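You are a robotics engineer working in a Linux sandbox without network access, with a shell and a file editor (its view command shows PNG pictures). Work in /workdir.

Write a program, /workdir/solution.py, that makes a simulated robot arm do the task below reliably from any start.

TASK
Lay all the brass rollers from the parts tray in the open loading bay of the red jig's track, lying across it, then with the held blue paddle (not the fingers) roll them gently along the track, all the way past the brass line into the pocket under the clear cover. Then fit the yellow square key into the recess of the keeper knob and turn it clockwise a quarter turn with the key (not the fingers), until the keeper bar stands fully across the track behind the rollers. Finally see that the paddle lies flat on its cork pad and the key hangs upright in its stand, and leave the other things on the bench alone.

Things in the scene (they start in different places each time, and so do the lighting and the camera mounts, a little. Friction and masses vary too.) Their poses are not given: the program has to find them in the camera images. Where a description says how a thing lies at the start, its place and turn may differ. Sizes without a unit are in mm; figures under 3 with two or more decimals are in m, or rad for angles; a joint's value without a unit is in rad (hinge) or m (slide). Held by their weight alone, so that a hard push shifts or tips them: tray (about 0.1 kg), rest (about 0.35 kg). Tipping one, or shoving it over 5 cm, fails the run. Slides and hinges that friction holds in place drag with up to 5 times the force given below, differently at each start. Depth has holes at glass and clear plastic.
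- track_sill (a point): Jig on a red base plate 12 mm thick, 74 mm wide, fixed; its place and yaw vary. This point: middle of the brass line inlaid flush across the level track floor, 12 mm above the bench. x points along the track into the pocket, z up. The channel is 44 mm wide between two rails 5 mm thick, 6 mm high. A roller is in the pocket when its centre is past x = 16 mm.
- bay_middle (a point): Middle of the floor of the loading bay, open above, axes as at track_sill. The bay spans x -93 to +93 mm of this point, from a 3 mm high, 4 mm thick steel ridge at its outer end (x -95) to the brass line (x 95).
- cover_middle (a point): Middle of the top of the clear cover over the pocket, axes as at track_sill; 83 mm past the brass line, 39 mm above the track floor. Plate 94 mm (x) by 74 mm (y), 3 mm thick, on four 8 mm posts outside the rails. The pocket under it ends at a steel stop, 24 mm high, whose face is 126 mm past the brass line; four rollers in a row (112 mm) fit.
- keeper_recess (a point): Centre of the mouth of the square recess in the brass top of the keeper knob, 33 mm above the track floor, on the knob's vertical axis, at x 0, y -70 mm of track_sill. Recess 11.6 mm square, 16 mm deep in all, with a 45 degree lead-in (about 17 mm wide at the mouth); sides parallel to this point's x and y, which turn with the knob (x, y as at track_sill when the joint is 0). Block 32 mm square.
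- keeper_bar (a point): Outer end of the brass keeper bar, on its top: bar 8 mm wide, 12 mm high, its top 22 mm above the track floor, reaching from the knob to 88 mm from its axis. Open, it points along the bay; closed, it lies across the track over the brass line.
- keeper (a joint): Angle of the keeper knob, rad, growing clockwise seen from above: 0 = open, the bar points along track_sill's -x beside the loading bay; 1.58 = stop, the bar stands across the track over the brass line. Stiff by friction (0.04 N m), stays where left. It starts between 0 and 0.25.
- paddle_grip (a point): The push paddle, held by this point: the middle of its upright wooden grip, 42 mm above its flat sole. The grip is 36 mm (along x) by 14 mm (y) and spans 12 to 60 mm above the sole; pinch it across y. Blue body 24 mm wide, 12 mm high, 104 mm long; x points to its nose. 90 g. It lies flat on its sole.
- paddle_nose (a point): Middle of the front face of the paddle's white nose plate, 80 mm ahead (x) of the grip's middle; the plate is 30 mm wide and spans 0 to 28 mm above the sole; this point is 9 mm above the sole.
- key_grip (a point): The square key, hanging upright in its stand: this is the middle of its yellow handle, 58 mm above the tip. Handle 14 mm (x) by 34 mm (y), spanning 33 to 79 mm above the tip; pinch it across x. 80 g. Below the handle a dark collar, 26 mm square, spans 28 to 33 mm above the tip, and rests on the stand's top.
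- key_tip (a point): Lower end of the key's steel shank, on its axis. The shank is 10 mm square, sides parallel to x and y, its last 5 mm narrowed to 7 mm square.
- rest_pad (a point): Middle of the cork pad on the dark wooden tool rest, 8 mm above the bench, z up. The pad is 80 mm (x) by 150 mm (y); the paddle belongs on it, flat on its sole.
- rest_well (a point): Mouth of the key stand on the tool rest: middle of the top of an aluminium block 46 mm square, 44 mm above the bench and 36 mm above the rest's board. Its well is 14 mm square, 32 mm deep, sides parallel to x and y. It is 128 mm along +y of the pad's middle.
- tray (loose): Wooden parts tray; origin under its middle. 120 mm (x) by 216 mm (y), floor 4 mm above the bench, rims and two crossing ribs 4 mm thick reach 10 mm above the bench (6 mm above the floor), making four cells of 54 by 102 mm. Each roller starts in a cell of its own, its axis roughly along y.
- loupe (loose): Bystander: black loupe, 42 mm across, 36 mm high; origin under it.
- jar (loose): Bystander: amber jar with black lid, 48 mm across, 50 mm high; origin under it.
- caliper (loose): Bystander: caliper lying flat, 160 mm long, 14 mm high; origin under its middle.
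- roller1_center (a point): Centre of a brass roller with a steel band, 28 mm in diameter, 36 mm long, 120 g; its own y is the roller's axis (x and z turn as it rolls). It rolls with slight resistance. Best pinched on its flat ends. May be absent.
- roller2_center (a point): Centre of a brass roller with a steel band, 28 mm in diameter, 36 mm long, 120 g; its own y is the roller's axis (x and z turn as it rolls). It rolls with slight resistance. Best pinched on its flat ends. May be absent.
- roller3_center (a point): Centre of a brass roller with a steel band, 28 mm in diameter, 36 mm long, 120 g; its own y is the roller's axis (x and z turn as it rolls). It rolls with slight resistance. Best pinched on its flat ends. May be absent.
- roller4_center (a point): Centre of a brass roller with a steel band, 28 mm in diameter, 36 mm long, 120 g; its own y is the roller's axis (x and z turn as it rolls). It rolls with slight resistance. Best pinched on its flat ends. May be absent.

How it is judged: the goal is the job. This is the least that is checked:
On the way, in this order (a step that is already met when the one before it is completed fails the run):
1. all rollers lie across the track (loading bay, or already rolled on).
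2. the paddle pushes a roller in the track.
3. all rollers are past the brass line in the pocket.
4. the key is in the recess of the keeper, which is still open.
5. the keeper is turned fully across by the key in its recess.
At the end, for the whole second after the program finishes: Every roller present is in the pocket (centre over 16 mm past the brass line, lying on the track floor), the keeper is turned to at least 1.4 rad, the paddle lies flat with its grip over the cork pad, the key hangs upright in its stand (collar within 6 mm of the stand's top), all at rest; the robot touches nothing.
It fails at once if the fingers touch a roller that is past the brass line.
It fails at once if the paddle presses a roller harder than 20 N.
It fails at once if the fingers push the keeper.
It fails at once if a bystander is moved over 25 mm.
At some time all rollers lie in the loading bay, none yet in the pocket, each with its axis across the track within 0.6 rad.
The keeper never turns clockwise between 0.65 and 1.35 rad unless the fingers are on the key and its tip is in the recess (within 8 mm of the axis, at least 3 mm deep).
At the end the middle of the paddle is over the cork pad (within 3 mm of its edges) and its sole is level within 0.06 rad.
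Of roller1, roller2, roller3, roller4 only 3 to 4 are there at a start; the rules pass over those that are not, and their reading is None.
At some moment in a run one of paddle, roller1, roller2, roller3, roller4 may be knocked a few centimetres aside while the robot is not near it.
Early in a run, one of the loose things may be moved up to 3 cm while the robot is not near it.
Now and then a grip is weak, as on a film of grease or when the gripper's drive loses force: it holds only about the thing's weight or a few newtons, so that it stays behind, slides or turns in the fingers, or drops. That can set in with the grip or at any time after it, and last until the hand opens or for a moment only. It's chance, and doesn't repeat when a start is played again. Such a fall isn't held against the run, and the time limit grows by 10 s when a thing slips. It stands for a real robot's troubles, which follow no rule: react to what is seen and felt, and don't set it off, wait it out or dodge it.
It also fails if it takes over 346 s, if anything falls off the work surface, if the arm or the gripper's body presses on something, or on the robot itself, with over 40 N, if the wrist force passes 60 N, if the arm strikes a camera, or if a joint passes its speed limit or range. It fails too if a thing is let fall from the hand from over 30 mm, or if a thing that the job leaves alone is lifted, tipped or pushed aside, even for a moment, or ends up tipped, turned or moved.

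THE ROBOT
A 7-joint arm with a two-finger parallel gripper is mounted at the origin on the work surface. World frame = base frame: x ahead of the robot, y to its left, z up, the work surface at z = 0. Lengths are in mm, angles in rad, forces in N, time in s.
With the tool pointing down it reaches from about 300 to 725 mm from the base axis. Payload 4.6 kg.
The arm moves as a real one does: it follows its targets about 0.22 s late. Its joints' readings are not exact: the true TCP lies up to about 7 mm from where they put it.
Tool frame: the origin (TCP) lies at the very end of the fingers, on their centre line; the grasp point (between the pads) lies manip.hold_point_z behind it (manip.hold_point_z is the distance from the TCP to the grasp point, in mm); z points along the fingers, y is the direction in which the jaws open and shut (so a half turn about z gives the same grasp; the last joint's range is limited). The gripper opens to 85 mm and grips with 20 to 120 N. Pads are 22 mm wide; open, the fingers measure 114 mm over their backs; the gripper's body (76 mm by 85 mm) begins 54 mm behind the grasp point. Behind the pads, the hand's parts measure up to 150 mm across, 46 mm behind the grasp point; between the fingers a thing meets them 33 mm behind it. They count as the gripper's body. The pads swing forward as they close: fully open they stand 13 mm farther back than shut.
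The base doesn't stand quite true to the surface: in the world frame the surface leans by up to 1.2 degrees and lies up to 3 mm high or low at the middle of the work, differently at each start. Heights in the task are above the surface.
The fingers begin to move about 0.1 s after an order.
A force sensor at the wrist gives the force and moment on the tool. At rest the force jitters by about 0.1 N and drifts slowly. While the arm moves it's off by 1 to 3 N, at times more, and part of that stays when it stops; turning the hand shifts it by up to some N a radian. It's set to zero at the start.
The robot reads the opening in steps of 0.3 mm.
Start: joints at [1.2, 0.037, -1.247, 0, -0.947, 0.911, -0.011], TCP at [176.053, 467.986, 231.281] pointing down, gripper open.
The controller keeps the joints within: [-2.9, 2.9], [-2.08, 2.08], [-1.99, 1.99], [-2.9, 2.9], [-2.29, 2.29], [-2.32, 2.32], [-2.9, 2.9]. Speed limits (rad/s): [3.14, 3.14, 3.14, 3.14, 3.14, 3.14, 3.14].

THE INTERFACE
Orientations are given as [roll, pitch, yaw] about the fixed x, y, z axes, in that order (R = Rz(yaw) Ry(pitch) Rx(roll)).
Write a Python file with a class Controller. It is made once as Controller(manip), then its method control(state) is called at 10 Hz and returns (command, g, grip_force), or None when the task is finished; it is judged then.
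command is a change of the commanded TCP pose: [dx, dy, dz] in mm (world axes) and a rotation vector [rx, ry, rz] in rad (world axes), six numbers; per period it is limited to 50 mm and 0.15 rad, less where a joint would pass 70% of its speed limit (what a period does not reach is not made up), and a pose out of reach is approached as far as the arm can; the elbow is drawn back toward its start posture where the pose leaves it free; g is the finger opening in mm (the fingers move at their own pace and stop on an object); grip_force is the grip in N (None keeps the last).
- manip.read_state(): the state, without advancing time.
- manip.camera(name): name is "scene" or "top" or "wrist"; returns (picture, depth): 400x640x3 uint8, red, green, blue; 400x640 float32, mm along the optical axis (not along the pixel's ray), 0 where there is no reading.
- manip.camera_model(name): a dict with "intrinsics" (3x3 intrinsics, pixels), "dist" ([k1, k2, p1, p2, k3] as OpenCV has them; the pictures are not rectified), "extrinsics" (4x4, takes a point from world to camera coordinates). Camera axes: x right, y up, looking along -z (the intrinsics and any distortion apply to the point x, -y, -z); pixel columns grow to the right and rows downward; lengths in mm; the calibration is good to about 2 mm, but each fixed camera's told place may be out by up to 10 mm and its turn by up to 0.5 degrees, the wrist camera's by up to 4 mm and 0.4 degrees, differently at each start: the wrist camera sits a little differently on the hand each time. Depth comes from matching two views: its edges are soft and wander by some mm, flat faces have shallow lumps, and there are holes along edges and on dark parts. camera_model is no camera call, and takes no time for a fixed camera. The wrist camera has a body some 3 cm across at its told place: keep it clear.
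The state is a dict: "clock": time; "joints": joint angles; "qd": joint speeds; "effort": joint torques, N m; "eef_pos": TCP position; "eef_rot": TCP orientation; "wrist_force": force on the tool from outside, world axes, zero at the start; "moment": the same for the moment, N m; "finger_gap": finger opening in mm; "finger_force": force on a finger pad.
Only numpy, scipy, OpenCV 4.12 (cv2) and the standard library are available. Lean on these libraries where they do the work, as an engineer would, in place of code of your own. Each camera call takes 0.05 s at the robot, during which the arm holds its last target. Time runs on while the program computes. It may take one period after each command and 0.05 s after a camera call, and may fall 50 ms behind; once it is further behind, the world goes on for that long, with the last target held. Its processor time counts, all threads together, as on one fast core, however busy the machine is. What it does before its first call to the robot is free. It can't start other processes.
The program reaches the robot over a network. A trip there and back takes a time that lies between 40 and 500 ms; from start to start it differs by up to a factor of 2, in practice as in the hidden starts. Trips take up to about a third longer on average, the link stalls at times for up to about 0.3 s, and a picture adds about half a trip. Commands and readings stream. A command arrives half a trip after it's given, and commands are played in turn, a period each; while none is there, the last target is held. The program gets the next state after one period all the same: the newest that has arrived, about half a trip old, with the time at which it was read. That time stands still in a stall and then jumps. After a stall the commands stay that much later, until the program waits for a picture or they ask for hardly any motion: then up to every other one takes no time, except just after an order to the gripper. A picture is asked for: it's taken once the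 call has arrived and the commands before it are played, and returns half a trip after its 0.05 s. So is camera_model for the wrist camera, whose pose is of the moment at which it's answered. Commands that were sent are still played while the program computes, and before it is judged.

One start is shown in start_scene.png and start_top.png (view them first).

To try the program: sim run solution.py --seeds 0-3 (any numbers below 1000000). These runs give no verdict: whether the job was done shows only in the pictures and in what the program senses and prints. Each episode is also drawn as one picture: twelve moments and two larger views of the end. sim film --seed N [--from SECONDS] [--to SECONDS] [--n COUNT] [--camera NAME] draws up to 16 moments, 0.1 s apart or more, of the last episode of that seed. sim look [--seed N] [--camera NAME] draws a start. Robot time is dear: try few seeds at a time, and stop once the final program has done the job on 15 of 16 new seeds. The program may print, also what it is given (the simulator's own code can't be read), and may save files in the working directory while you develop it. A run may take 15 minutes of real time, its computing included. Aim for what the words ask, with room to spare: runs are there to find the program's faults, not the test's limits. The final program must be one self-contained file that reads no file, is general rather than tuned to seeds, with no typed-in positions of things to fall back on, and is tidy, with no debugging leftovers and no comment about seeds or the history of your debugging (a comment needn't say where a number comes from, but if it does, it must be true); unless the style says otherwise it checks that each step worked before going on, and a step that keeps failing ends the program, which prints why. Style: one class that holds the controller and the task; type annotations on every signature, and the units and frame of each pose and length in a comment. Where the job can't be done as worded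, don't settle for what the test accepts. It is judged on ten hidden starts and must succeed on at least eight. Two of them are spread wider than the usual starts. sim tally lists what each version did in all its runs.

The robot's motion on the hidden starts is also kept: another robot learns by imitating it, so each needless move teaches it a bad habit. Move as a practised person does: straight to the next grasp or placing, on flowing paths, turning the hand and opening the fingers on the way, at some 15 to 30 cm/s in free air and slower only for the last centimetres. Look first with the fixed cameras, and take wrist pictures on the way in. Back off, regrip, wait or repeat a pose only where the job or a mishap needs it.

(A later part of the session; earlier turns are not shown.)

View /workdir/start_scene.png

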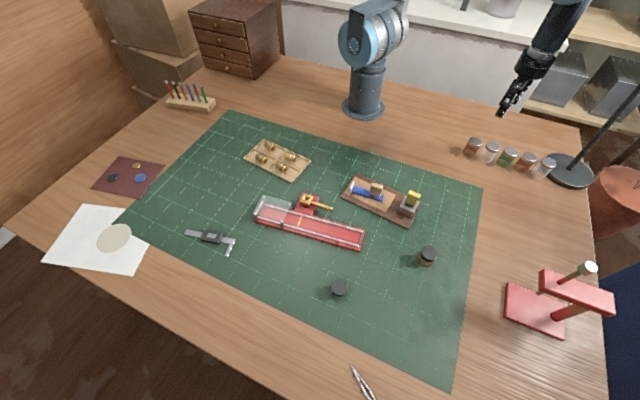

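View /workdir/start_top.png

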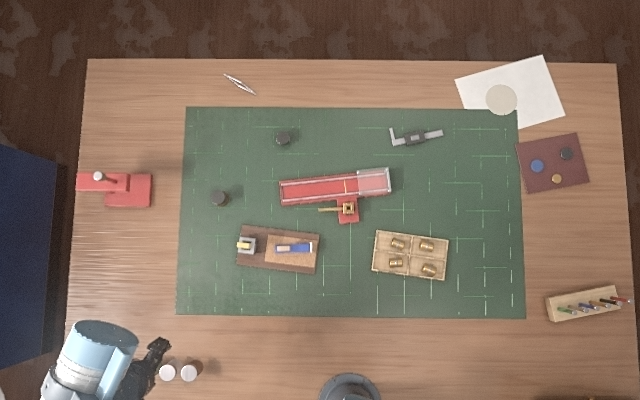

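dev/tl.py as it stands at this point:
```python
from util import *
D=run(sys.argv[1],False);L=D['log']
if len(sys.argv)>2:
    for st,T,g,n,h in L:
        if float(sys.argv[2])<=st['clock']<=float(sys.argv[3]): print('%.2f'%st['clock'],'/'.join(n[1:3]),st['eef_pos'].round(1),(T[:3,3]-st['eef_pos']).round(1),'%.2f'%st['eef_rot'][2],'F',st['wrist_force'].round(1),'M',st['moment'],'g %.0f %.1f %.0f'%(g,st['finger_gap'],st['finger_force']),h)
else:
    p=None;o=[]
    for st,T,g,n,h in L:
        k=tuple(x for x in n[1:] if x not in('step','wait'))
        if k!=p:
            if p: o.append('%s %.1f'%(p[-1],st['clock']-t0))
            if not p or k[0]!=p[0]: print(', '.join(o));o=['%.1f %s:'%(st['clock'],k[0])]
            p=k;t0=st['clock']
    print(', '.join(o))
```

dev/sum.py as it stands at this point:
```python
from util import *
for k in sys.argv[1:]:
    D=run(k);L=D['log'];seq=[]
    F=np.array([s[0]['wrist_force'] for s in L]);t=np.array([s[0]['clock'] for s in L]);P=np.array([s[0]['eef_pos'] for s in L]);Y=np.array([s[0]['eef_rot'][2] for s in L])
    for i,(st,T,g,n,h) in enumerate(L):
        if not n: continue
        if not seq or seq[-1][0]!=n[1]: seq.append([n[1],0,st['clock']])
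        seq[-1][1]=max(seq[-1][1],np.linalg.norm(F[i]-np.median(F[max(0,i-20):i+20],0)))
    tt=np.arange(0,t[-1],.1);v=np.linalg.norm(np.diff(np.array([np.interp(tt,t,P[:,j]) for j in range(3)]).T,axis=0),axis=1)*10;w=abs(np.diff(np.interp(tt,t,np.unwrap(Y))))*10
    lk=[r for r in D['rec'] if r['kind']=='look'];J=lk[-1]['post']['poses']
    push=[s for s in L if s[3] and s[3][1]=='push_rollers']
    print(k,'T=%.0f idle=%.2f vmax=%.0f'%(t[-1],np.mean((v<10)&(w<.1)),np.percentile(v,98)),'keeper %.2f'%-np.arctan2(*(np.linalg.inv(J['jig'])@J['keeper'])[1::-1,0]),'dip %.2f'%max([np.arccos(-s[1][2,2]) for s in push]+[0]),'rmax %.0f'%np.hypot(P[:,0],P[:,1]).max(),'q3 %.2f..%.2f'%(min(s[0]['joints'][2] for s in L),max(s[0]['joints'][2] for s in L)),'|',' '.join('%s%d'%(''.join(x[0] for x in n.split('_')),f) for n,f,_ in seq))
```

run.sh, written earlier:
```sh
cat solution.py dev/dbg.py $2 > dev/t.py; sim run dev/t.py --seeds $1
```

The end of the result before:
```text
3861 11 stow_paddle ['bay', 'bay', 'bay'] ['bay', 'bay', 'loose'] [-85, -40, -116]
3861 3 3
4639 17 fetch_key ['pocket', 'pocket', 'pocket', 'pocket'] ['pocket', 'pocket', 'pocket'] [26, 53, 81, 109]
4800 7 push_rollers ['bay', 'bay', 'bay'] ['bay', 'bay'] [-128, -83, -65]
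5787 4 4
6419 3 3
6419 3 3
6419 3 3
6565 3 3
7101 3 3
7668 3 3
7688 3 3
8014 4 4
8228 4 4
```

```bash
cd /workdir && sh run.sh 23-23 dev/inj.py; python3 dev/tl.py 4800
```

```text
seed 23: ran (72.21 s, 0.81 s of it while the program computed)
  peaks (forces smoothed over 0.04 s; joint_speed as a share of its limit): {'wrist_N': 12.95, 'joint_speed': 0.55}
  printed:
    log 4800
    INJECT push_rollers 37.5 [722. 228.  50.]
    INJECT stow_key 58.1 [626.  15.  80.]
    59.0 s, stow key: the key slipped out of the fingers
    Done: rollers in the pocket, keeper shut, paddle and key put away
seed 23 drawn, picture: /workdir/pics/film_41_23.png
1 run

0.0 fetch_roller:, glide 3.9, settle 0.6, glide 1.2, settle 0.3, grasp 0.5
6.5 lay_roller:, glide 1.9, settle 0.8, glide 1.2, settle 0.5, release 0.2
11.1 fetch_roller:, glide 1.6, settle 0.9, glide 1.0, settle 0.4, grasp 0.5
15.6 lay_roller:, glide 1.8, settle 0.7, glide 1.0, settle 0.4, release 0.2
19.7 fetch_roller:, glide 2.1, settle 0.6, glide 1.1, settle 0.4, grasp 0.5
24.3 lay_roller:, glide 2.2, settle 0.6, glide 1.1, settle 0.4, release 0.2
28.8 fetch_paddle:, glide 1.5, settle 0.6, glide 1.3, settle 0.4, grasp 0.7
33.2 push_rollers:, glide 1.7, settle 0.6, glide 5.1, settle 0.6
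41.3 stow_paddle:, glide 2.3, settle 0.6, glide 1.0, settle 0.5, release 0.2
45.9 fetch_key:, glide 1.1, settle 0.6, glide 1.2, settle 0.3, grasp 0.6
49.7 turn_keeper:, glide 1.9, settle 0.6, glide 1.1, insert 1.3, twist 2.2, settle 0.5, twist 0.8
58.1 stow_key:, glide 0.9
59.0 fetch_key:, glide 1.0, settle 0.6, glide 1.6, settle 0.4, grasp 0.6
63.2 stow_key:, glide 1.7, settle 0.6, glide 1.0, insert 1.8, release 0.2
68.6 check_rest:, glide 0.9
```

View /workdir/pics/film_41_23.png

```bash
cd /workdir && python3 dev/sum.py 4800; sim tally | tail -4
```

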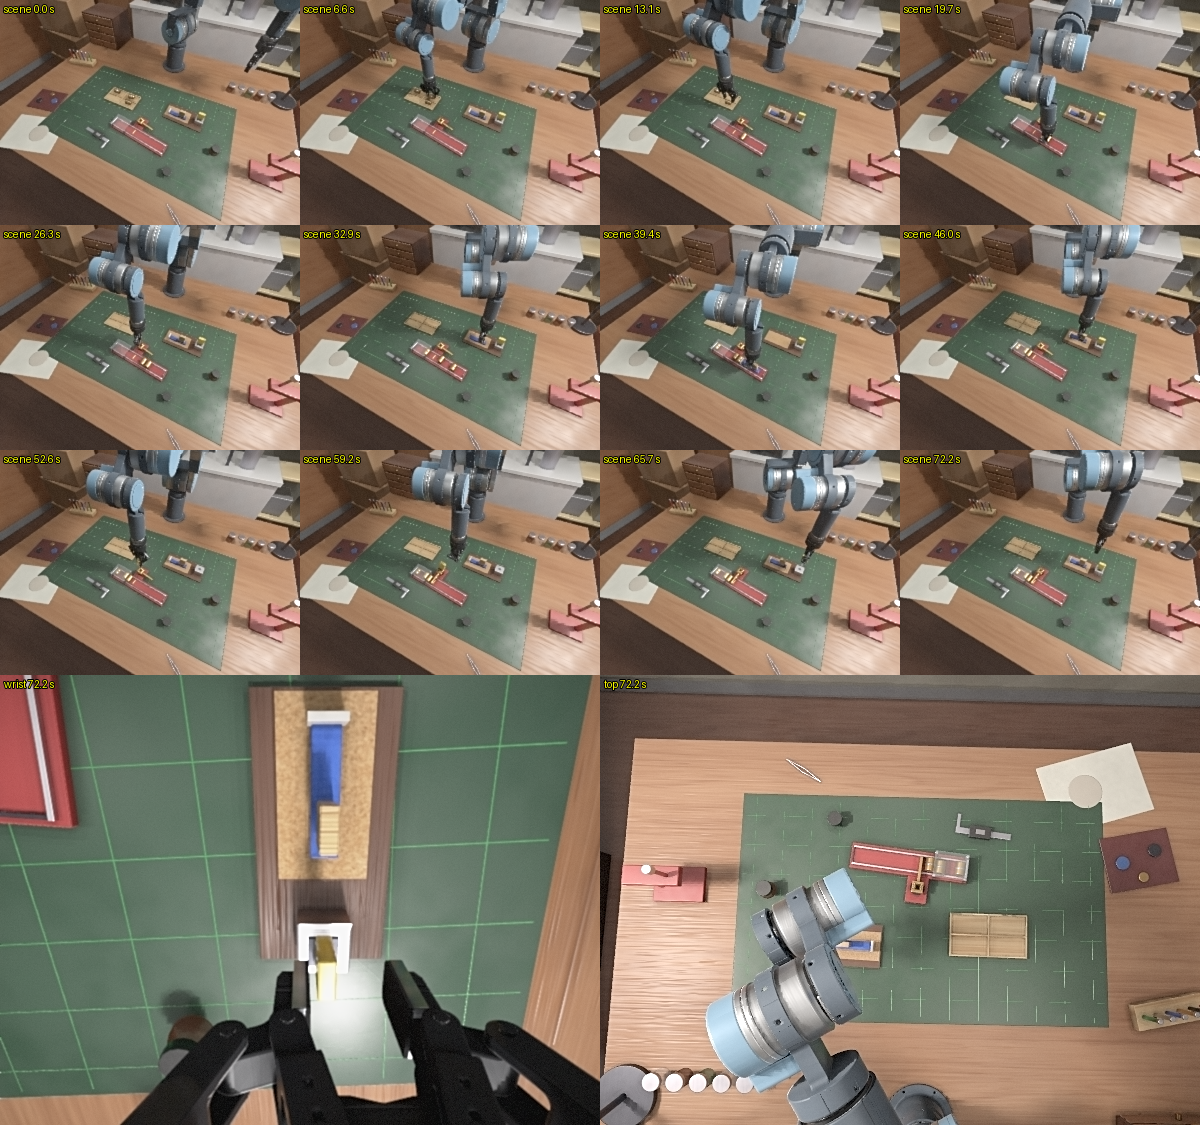

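```text
4800 T=70 idle=0.26 vmax=275 keeper 1.61 dip 0.02 rmax 760 q3 -1.77..-0.46 | fr1 lr19 fr2 lr13 fr2 lr13 fp1 pr10 sp4 fk2 tk7 sk8 fk2 sk11 cr1
version 11, dev/t.py: 2 runs, on seeds 21-22; peak wrist force 13 N, highest fall 1 mm, largest shift of a thing to be left alone 0 mm
version 12, dev/t.py: 1 runs, on seeds 23; peak wrist force 13 N, highest fall 0 mm, largest shift of a thing to be left alone 0 mm
version 13, dev/t.py: 1 runs, on seeds 23; peak wrist force 13 N, highest fall 1 mm, largest shift of a thing to be left alone 0 mm
The program as it stands hasn't run.
```

```bash
cd /workdir && awk 'length>120{print FNR": "length}' solution.py; sim run solution.py --seeds 100-103; sim tally | tail -2; cat dev/ends.py
```

```text
seed 100: ran (83.71 s, 0.87 s of it while the program computed)
  peaks (forces smoothed over 0.04 s; joint_speed as a share of its limit): {'wrist_N': 13.08, 'joint_speed': 0.43}
  printed:
    55.3 s, fetch roller: the roller is not where it was
    Done: rollers in the pocket, keeper shut, paddle and key put away
seed 101: ran (73.79 s, 0.71 s of it while the program computed)
  peaks (forces smoothed over 0.04 s; joint_speed as a share of its limit): {'wrist_N': 57.11, 'joint_speed': 0.61}
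  printed:
    Done: rollers in the pocket, keeper shut, paddle and key put away
seed 102: ran (63.47 s, 0.42 s of it while the program computed)
  peaks (forces smoothed over 0.04 s; joint_speed as a share of its limit): {'wrist_N': 12.84, 'joint_speed': 0.57}
  printed:
    Done: rollers in the pocket, keeper shut, paddle and key put away
seed 103: ran (82.13 s, 0.95 s of it while the program computed)
  peaks (forces smoothed over 0.04 s; joint_speed as a share of its limit): {'wrist_N': 14.21, 'joint_speed': 0.64}
  printed:
    38.5 s, fetch roller: the roller is not where it was
    Done: rollers in the pocket, keeper shut, paddle and key put away
seed 100 drawn, picture: /workdir/pics/film_45_100.png
seed 101 drawn, picture: /workdir/pics/film_45_101.png
seed 102 drawn, picture: /workdir/pics/film_45_102.png
seed 103 drawn, picture: /workdir/pics/film_45_103.png
4 run
version 13, dev/t.py: 1 runs, on seeds 23; peak wrist force 13 N, highest fall 1 mm, largest shift of a thing to be left alone 0 mm
version 14, solution.py as it stands: 4 runs, on seeds 100-103; peak wrist force 57 N, highest fall 0 mm, largest shift of a thing to be left alone 3 mm
from util import *
import glob
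ims=[]
for f in sorted(glob.glob(f'/workdir/pics/film_{sys.argv[1]}_*.png')):
    im=cv2.imread(f);o=np.hstack([cv2.resize(im[675:,100:550],(300,300),interpolation=cv2.INTER_AREA),im[750:1050,740:1100]]);cv2.putText(o,f.split('_')[-1][:-4],(5,20),0,.7,(0,255,255),2);ims.append(o)
cv2.imwrite('/workdir/pics/m.png',tile(ims,2 if len(ims)<7 else 3))
```

View /workdir/pics/film_45_101.png

View /workdir/pics/film_45_100.png

View /workdir/pics/film_45_103.png

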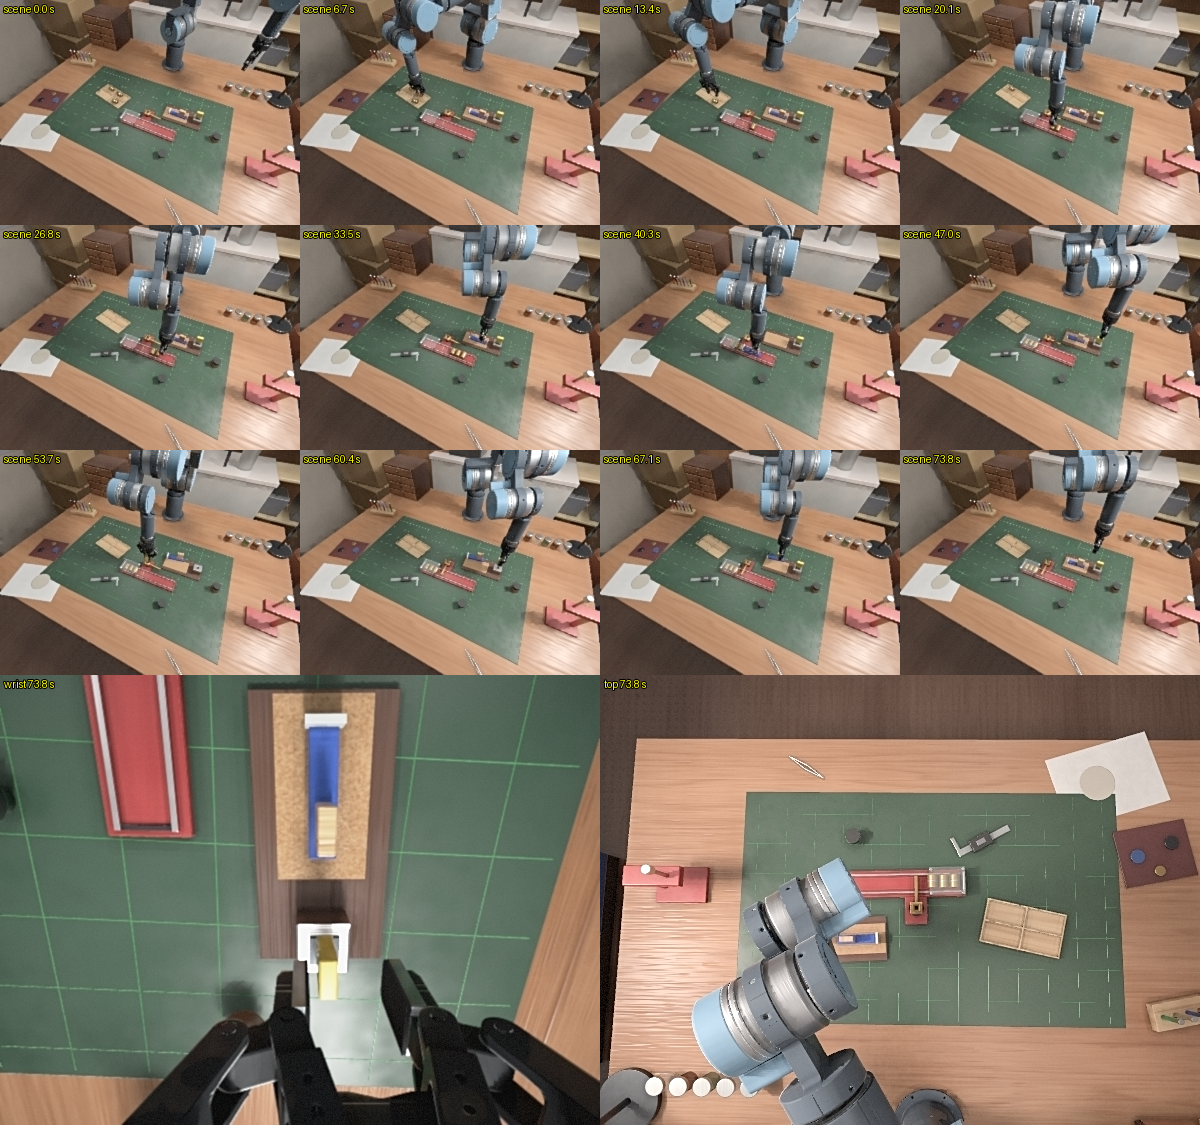

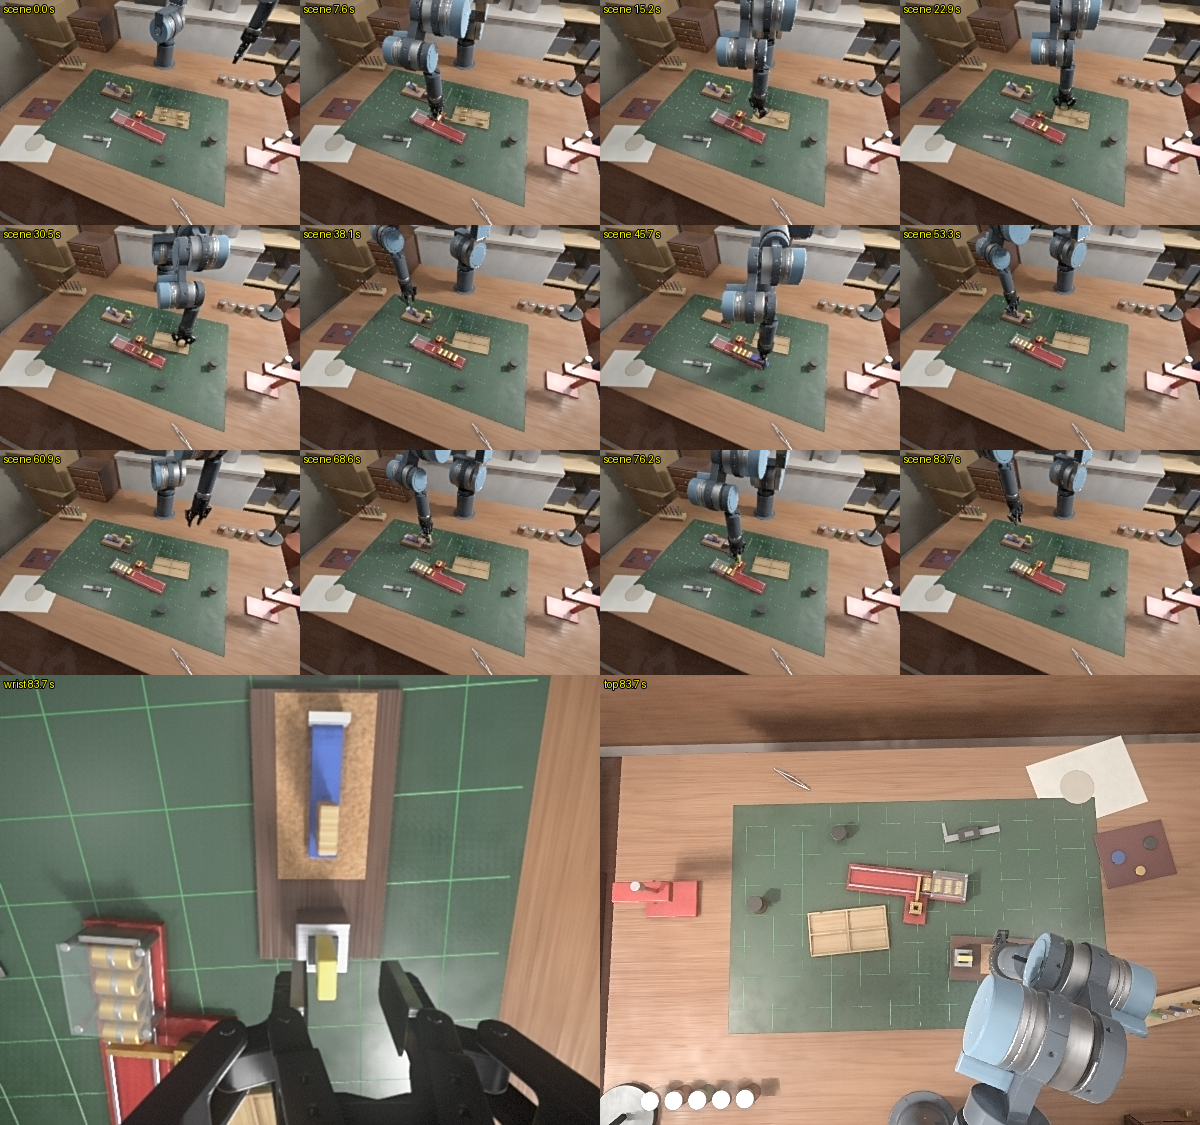

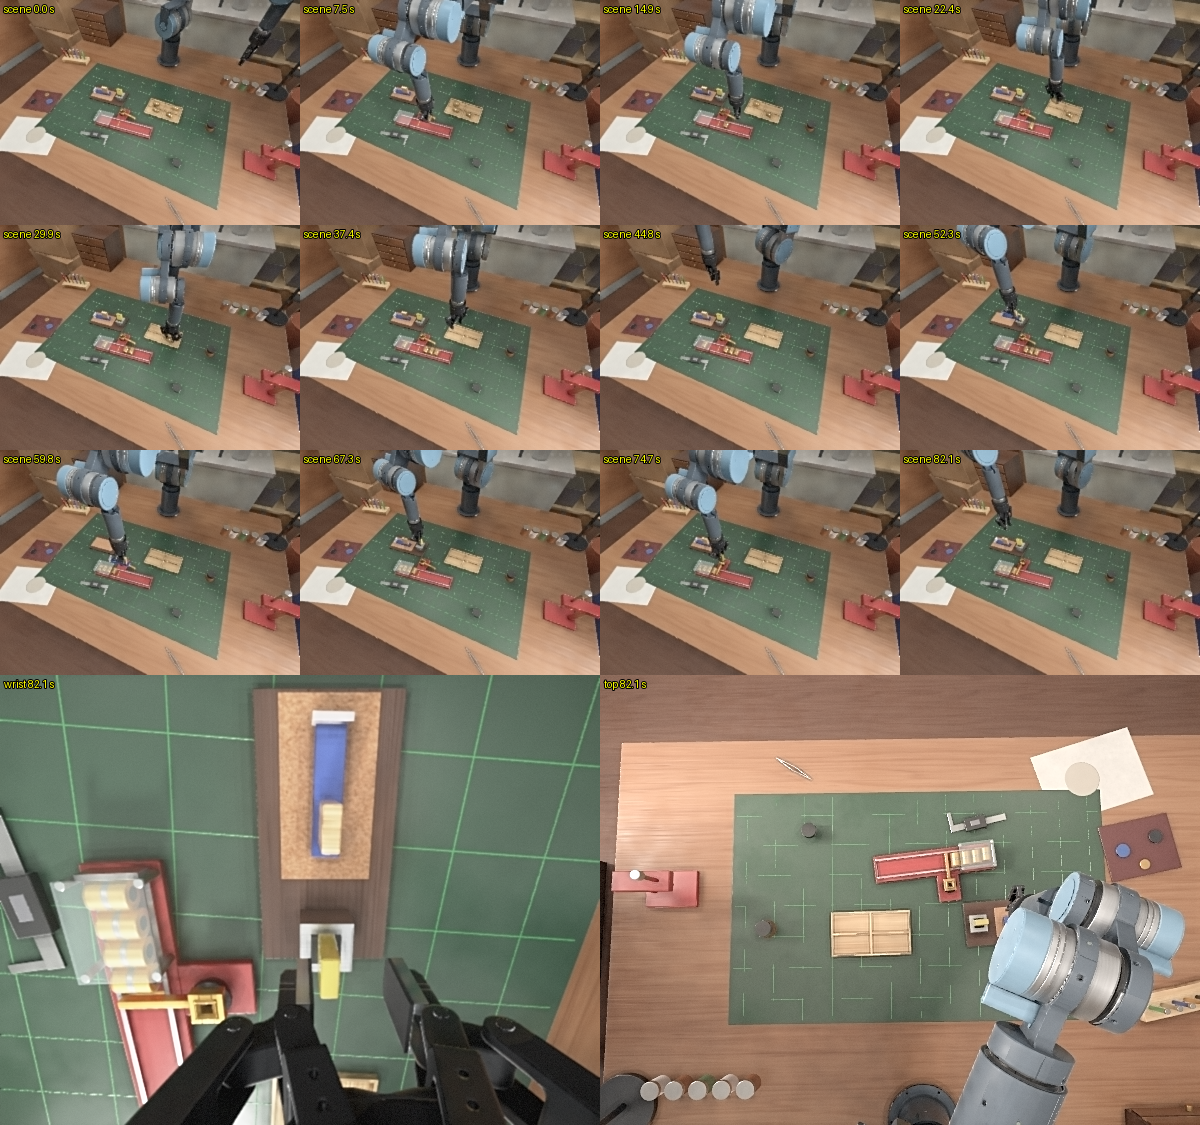

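```bash
cd /workdir && sim film --seed 103 --from 27 --to 38 --n 12 --camera top; sh run.sh 100-101
```

```text
picture: /workdir/pics/part_3_103.png
seed 100: ran (83.76 s, 0.92 s of it while the program computed)
  peaks (forces smoothed over 0.04 s; joint_speed as a share of its limit): {'wrist_N': 12.86, 'joint_speed': 0.43}
  printed:
    log 4717
    55.3 s, fetch roller: the roller is not where it was
    Done: rollers in the pocket, keeper shut, paddle and key put away
seed 101: ran (70.02 s, 0.6 s of it while the program computed)
  peaks (forces smoothed over 0.04 s; joint_speed as a share of its limit): {'wrist_N': 13.52, 'joint_speed': 0.61}
  printed:
    log 7074
    Done: rollers in the pocket, keeper shut, paddle and key put away
seed 100 drawn, picture: /workdir/pics/film_47_100.png
seed 101 drawn, picture: /workdir/pics/film_47_101.png
2 run
```

View /workdir/pics/part_3_103.png

```bash
cd /workdir && python3 dev/sum.py 4717 7074; python3 dev/tl.py 4717; python3 dev/tl.py 7074; python3 dev/rep.py 4717:8,9,10,11,12,13,14,15,16 -o; sim tally | tail -3
```

View /workdir/pics/m.png

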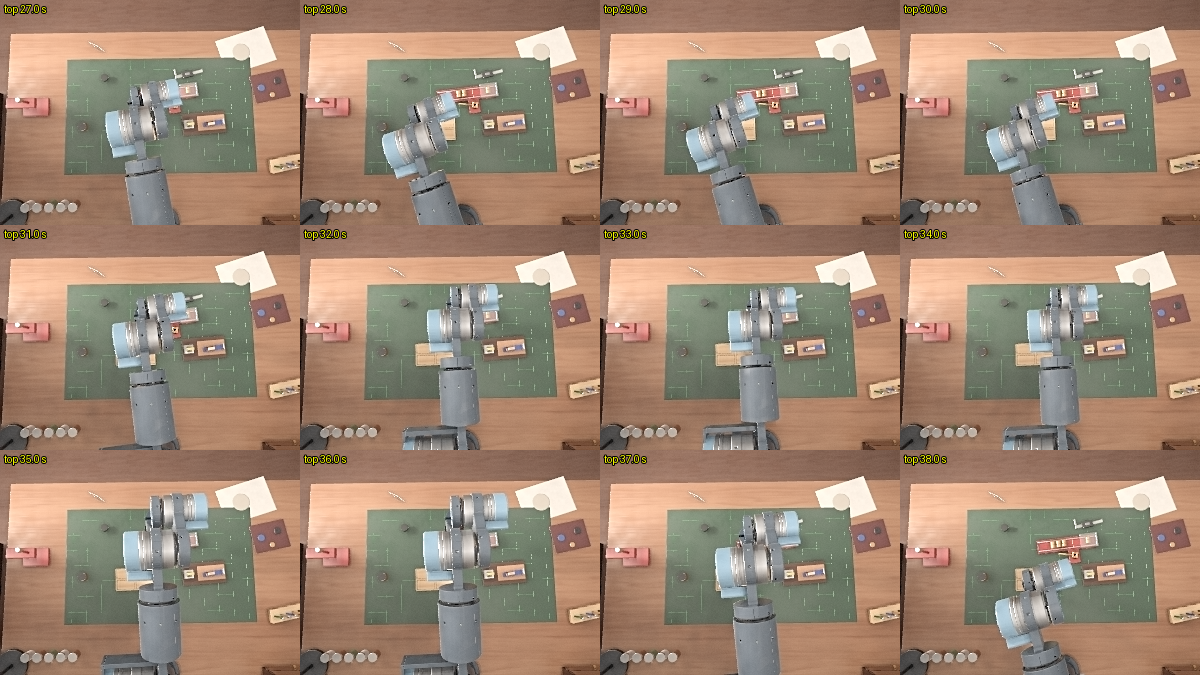

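```text
4717 T=82 idle=0.25 vmax=274 keeper 1.62 dip 0.01 rmax 724 q3 -1.68..-0.63 | fr1 lr13 fr1 lr12 fr1 lr11 fr1 lr12 fp2 pr13 sp2 fr1 s2 fk1 tk9 sk5 cr2
7074 T=68 idle=0.25 vmax=276 keeper 1.62 dip 0.03 rmax 681 q3 -1.79..-0.92 | fr1 lr14 fr2 lr14 fr2 lr12 fp1 pr10 sp1 fk1 tk8 sk8 fp1 sp14 cr2

0.0 fetch_roller:, glide 2.7, settle 0.6, glide 1.2, settle 0.4, grasp 0.5
5.3 lay_roller:, glide 1.9, settle 0.6, glide 1.2, settle 0.4, release 0.2
9.7 fetch_roller:, glide 1.8, settle 0.6, glide 1.0, settle 0.3, grasp 0.5
13.9 lay_roller:, glide 1.8, settle 0.6, glide 1.0, settle 0.4, release 0.2
18.0 fetch_roller:, glide 1.8, settle 0.6, glide 1.0, settle 0.3, grasp 0.5
22.2 lay_roller:, glide 1.8, settle 0.6, glide 1.0, settle 0.4, release 0.3
26.3 fetch_roller:, glide 1.7, settle 0.6, glide 1.0, settle 0.4, grasp 0.5
30.5 lay_roller:, glide 1.7, settle 0.6, glide 1.0, settle 0.4, release 0.2
34.4 fetch_paddle:, glide 2.4, settle 0.5, glide 1.2, settle 0.5, grasp 0.6
39.6 push_rollers:, glide 2.7, settle 0.7, glide 5.1, settle 0.3
48.4 stow_paddle:, glide 2.6, settle 0.4, glide 1.0, settle 0.4, release 0.2
53.0 fetch_roller:, glide 1.4, settle 0.5
54.9 search:, glide 1.2, settle 0.5, glide 3.2, settle 0.6, glide 2.7, settle 0.6
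63.7 fetch_key:, glide 1.8, settle 0.6, glide 1.1, settle 0.3, grasp 0.5
68.0 turn_keeper:, glide 1.6, settle 0.6, glide 1.0, insert 1.2, twist 2.2, settle 0.5, twist 0.6
75.7 stow_key:, glide 1.2, settle 0.7, glide 1.1, insert 1.7, release 0.2
80.5 check_rest:, glide 0.9

0.0 fetch_roller:, glide 4.2, settle 0.6, glide 1.1, settle 0.3, grasp 0.5
6.6 lay_roller:, glide 1.8, settle 0.7, glide 1.2, settle 0.4, release 0.2
10.9 fetch_roller:, glide 1.8, settle 0.5, glide 1.0, settle 0.4, grasp 0.5
15.1 lay_roller:, glide 1.9, settle 0.5, glide 1.0, settle 0.4, release 0.2
19.1 fetch_roller:, glide 2.2, settle 0.5, glide 1.0, settle 0.4, grasp 0.5
23.7 lay_roller:, glide 2.3, settle 0.5, glide 1.1, settle 0.4, release 0.1
28.1 fetch_paddle:, glide 1.3, settle 0.6, glide 1.2, settle 0.4, grasp 0.6
32.2 push_rollers:, glide 1.3, settle 0.5, glide 5.1, settle 0.4
39.5 stow_paddle:, glide 1.9, settle 0.3, glide 1.1, settle 0.5, release 0.2
43.5 fetch_key:, glide 1.1, settle 0.5, glide 1.1, settle 0.3, grasp 0.6
47.1 turn_keeper:, glide 1.7, settle 0.6, glide 1.1, insert 1.2, twist 2.0, settle 0.6, twist 0.7
55.0 stow_key:, glide 1.6, settle 0.5, glide 0.9, insert 1.7, release 0.2
59.9 fetch_paddle:, glide 1.1, settle 0.5, glide 1.1, settle 0.3, grasp 0.6
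63.5 stow_paddle:, glide 1.1, settle 0.3, glide 1.2, settle 0.4, release 0.2
66.6 check_rest:, glide 1.0
4717 8 37.7 fetch_paddle cpu 0.06 knob [582.43   4.22  48.51] [ -0. -70.] 0.085 bbbb {}   
4717 9 43.5 push_rollers cpu 0.09 knob [584.02   4.32  48.18] [  0. -70.] 0.085 bbbb {} held [-0.3  -0.    0.62] -0.001
4717 10 48.8 push_rollers cpu 0.1 knob [582.64   6.02  48.25] [  0. -70.] 0.085 pppp {} held [0.16 0.   0.09] -0.003
4717 11 51.8 stow_paddle cpu 0.07 knob [582.72   6.26  48.54] [  0. -70.] 0.085 lppp {} held [-0.3 -0.  -0.1] -0.002
4717 12 55.3 fetch_roller cpu 0.04 knob [581.66   4.64  47.81] [  0. -70.] 0.085 pppp {}   
4717 13 57.0 search cpu 0.06 knob [582.74   3.09  47.83] [ -0. -70.] 0.085 ppp {}   
4717 14 60.8 search cpu 0.02 knob [582.62   2.76  51.1 ] [ -0. -70.] 0.085 ppp {}   
4717 15 64.1 search cpu 0.05 knob [582.62   3.51  48.72] [ -0. -70.] 0.092 ppp {}   
4717 16 66.5 fetch_key cpu 0.04 knob [582.66   3.57  49.09] [  0. -70.] 0.092 pppp {}   
version 13, dev/t.py: 1 runs, on seeds 23; peak wrist force 13 N, highest fall 1 mm, largest shift of a thing to be left alone 0 mm
version 14, solution.py as it stands: 4 runs, on seeds 100-103; peak wrist force 57 N, highest fall 0 mm, largest shift of a thing to be left alone 3 mm
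version 15, dev/t.py: 2 runs, on seeds 100-101; peak wrist force 14 N, highest fall 0 mm, largest shift of a thing to be left alone 3 mm
```

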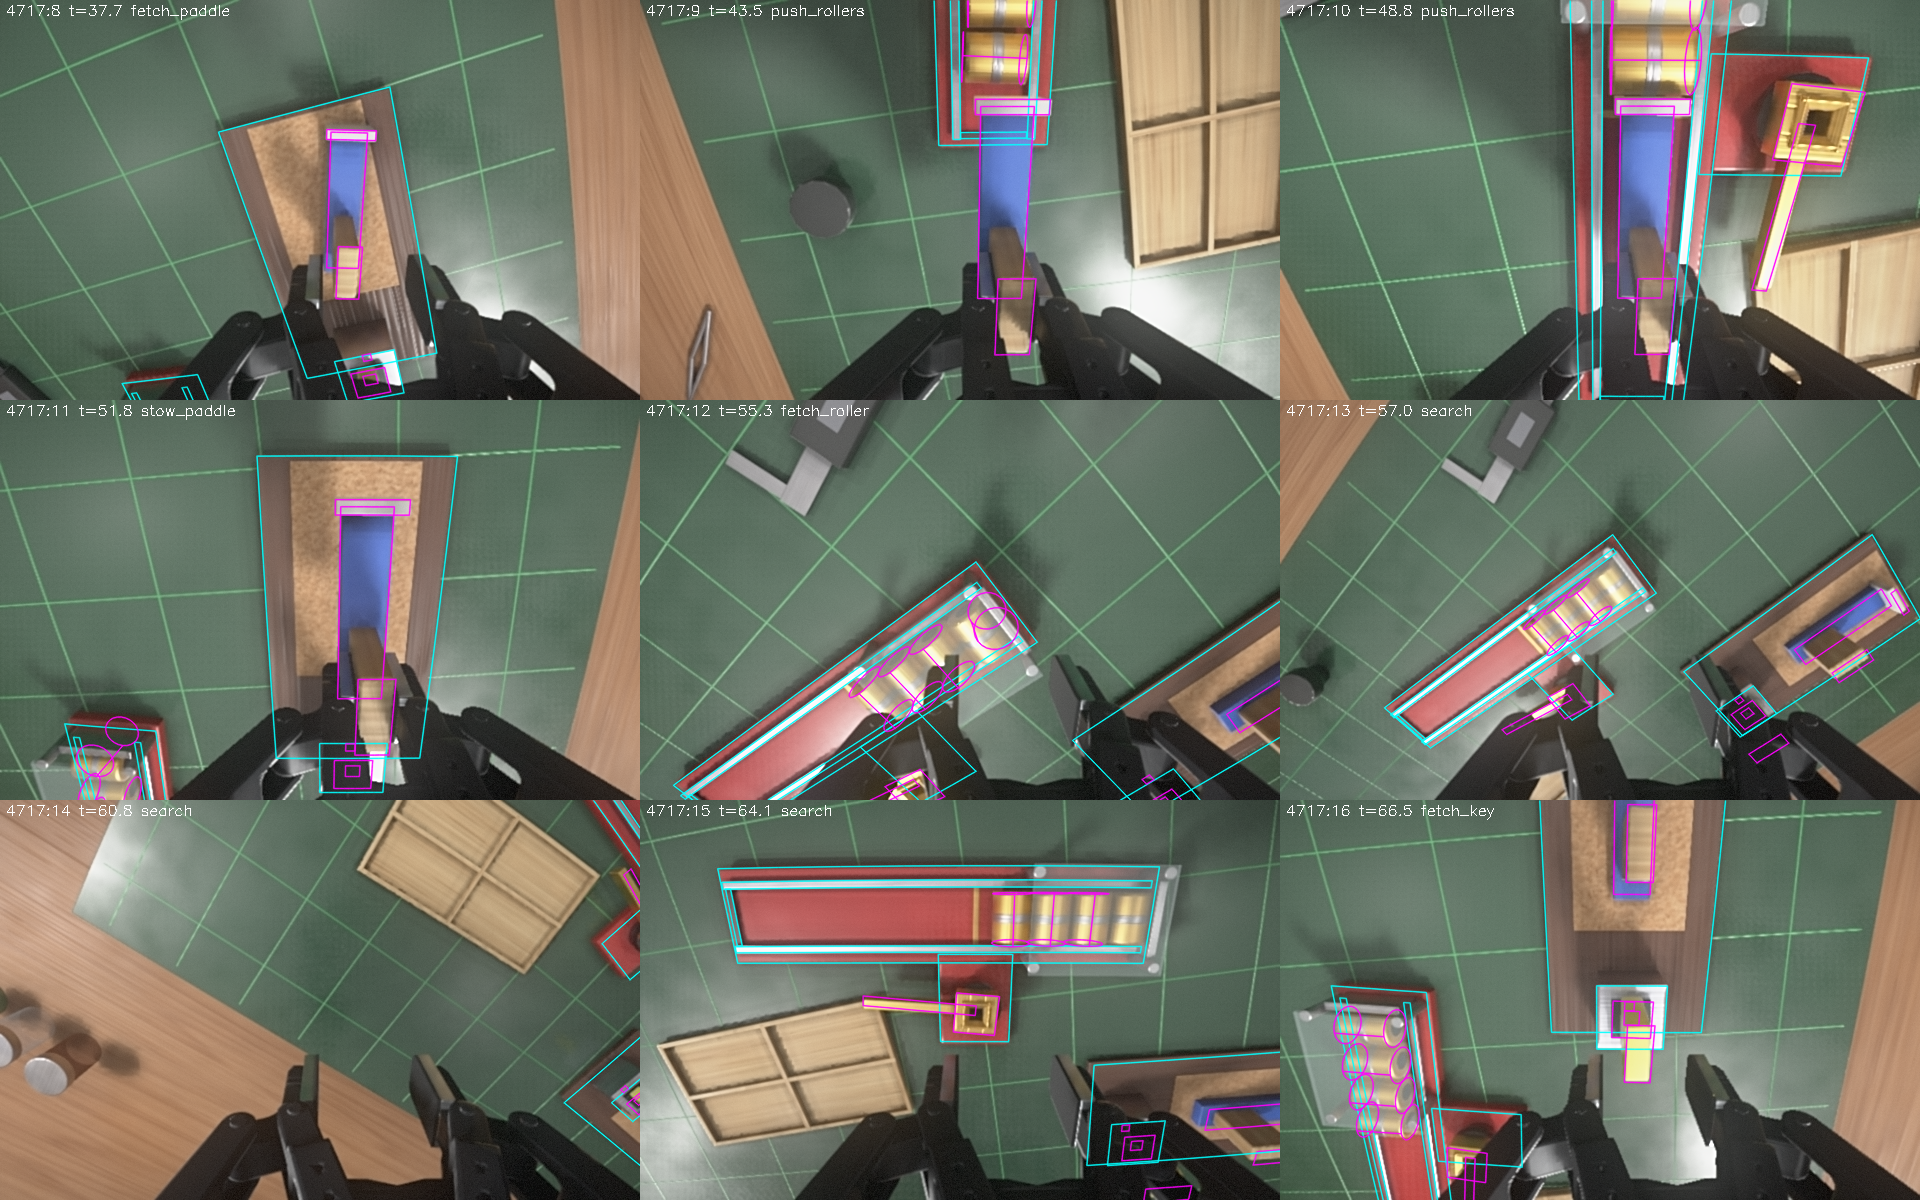

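```bash
cd /workdir && sim film --seed 101 --from 0 --to 67.08 --n 11 --camera scene; python3 - <<'EOF'
import cv2,numpy as np,glob,os
a=cv2.imread('/workdir/pics/film_45_101.png');f=max(glob.glob('/workdir/pics/part_*_101.png'),key=os.path.getmtime);b=cv2.imread(f);print(b.shape)
def fr(im,k): return cv2.resize(im[225*(k//4):225*(k//4)+170,300*(k%4)+70:300*(k%4)+260],None,fx=2,fy=2,interpolation=cv2.INTER_CUBIC)
cv2.imwrite('/workdir/pics/m.png',np.vstack([np.hstack([fr(im,k) for k in ks]) for ks in ((1,2,3,4,5),(6,7,8,9,10)) for im in (a,b)]))
EOF
```

View /workdir/pics/m.png

```text
picture: /workdir/pics/part_4_101.png
(675, 1200, 3)
```

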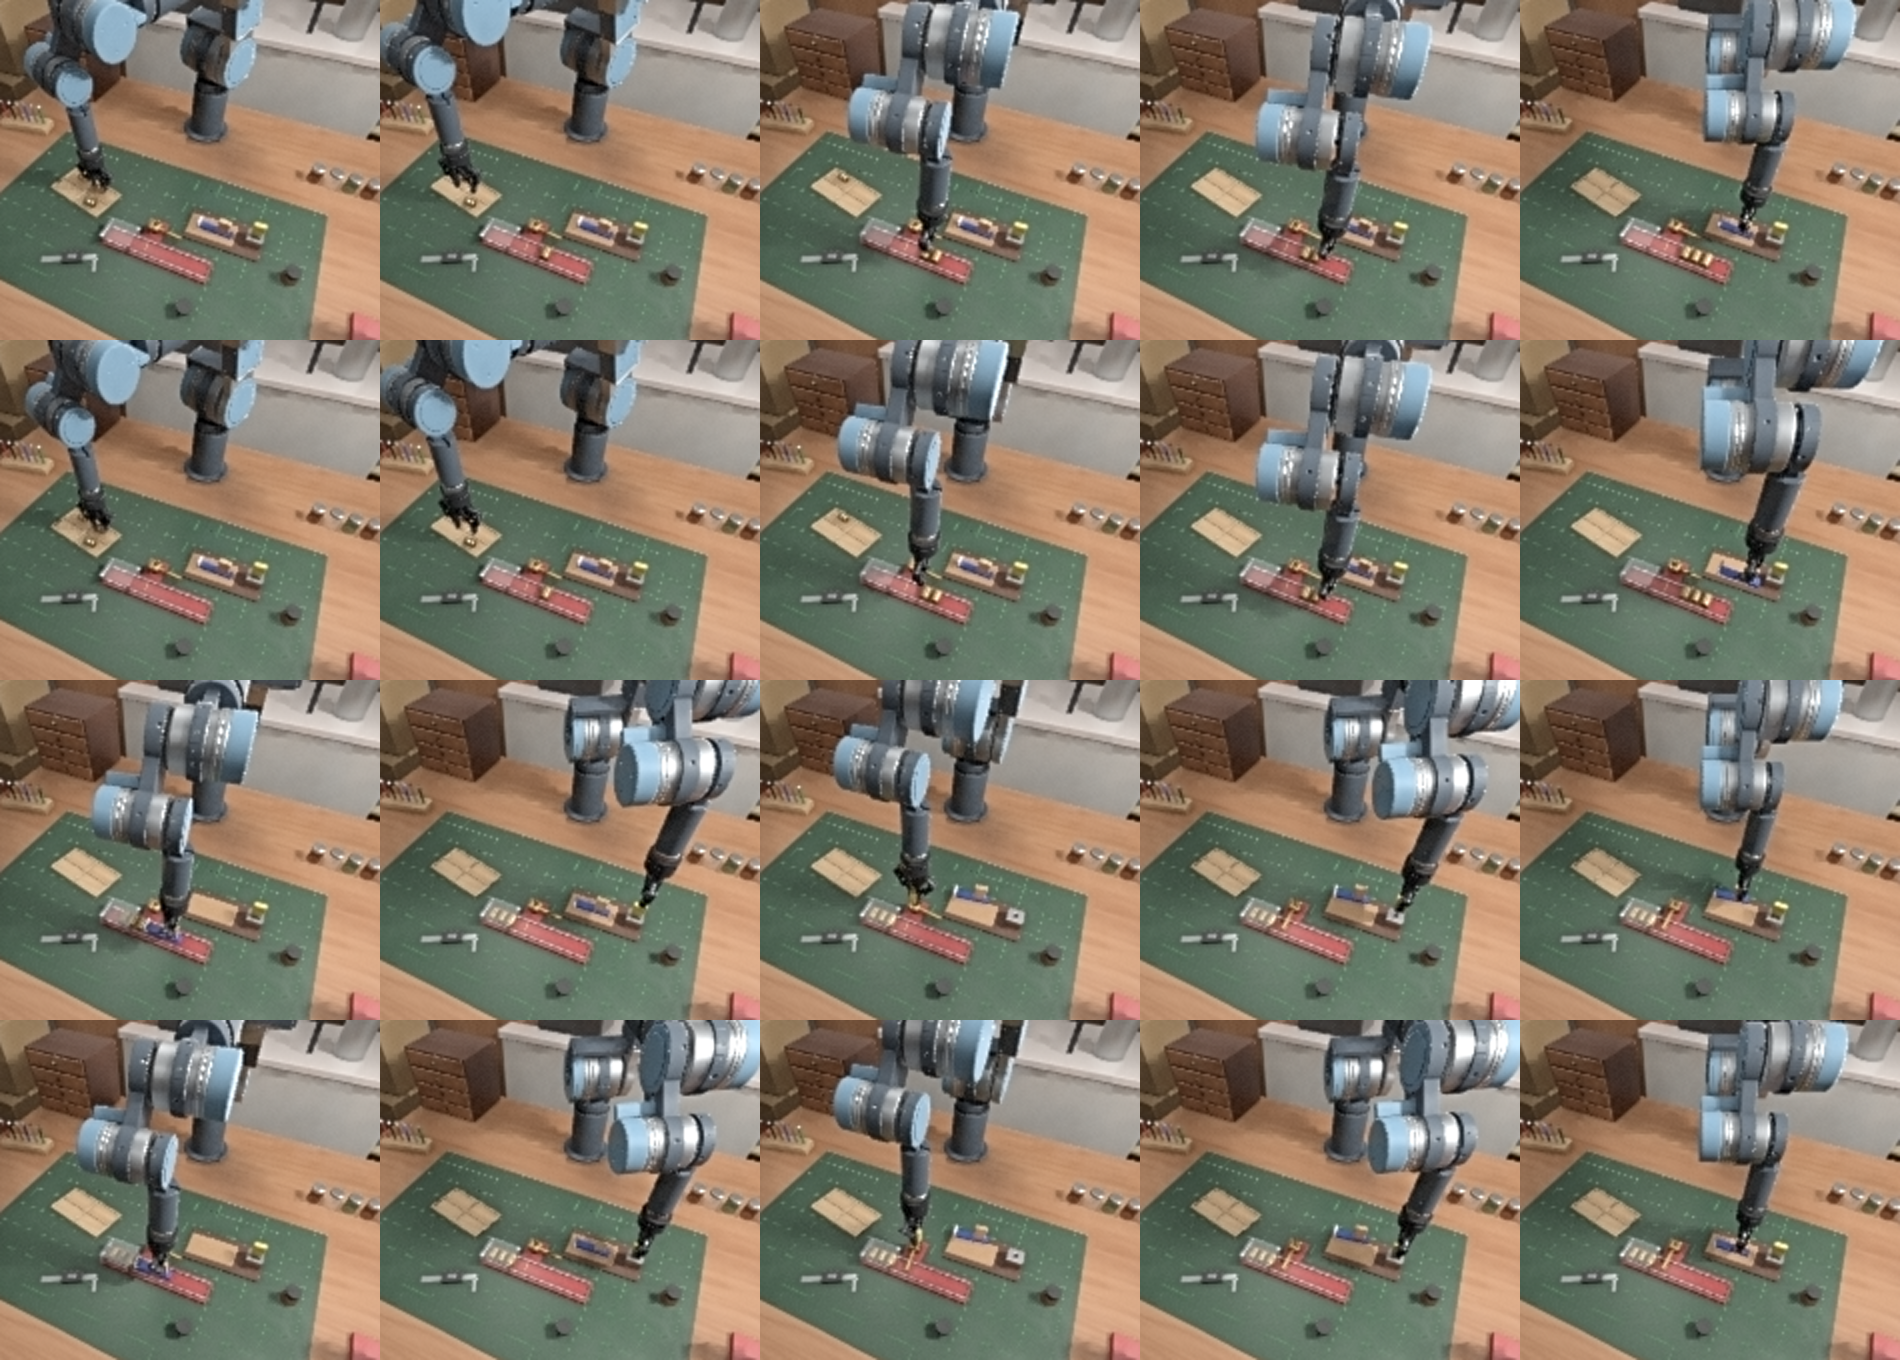

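```bash
cd /workdir && cat > dev/lite.py <<'EOF'

_Base=Controller
class Controller(_Base):
    def control(s,st):
        r=super().control(st)
        f=np.linalg.norm(st['wrist_force']-s.free_force)
        if f>18:
            g=s.job;n=[]
            while g is not None and hasattr(g,'gi_code'): n.append(g.gi_code.co_name[1:]); g=g.gi_yieldfrom
            print(round(st['clock'],2),n[1:],st['wrist_force'].round(),st['eef_pos'].round(1),st['finger_gap'])
        return r
EOF
cat solution.py dev/lite.py > dev/t2.py; sim run dev/t2.py --seeds 101; sh run.sh 103-103
```

```text
seed 101: ran (70.08 s, 0.81 s of it while the program computed)
  peaks (forces smoothed over 0.04 s; joint_speed as a share of its limit): {'wrist_N': 13.52, 'joint_speed': 0.61}
  printed:
    Done: rollers in the pocket, keeper shut, paddle and key put away
seed 101 drawn, picture: /workdir/pics/film_48_101.png
1 run
seed 103: ran (78.1 s, 0.84 s of it while the program computed)
  peaks (forces smoothed over 0.04 s; joint_speed as a share of its limit): {'wrist_N': 14.44, 'joint_speed': 0.42}
  printed:
    log 7641
    Done: rollers in the pocket, keeper shut, paddle and key put away
seed 103 drawn, picture: /workdir/pics/film_49_103.png
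1 run
```

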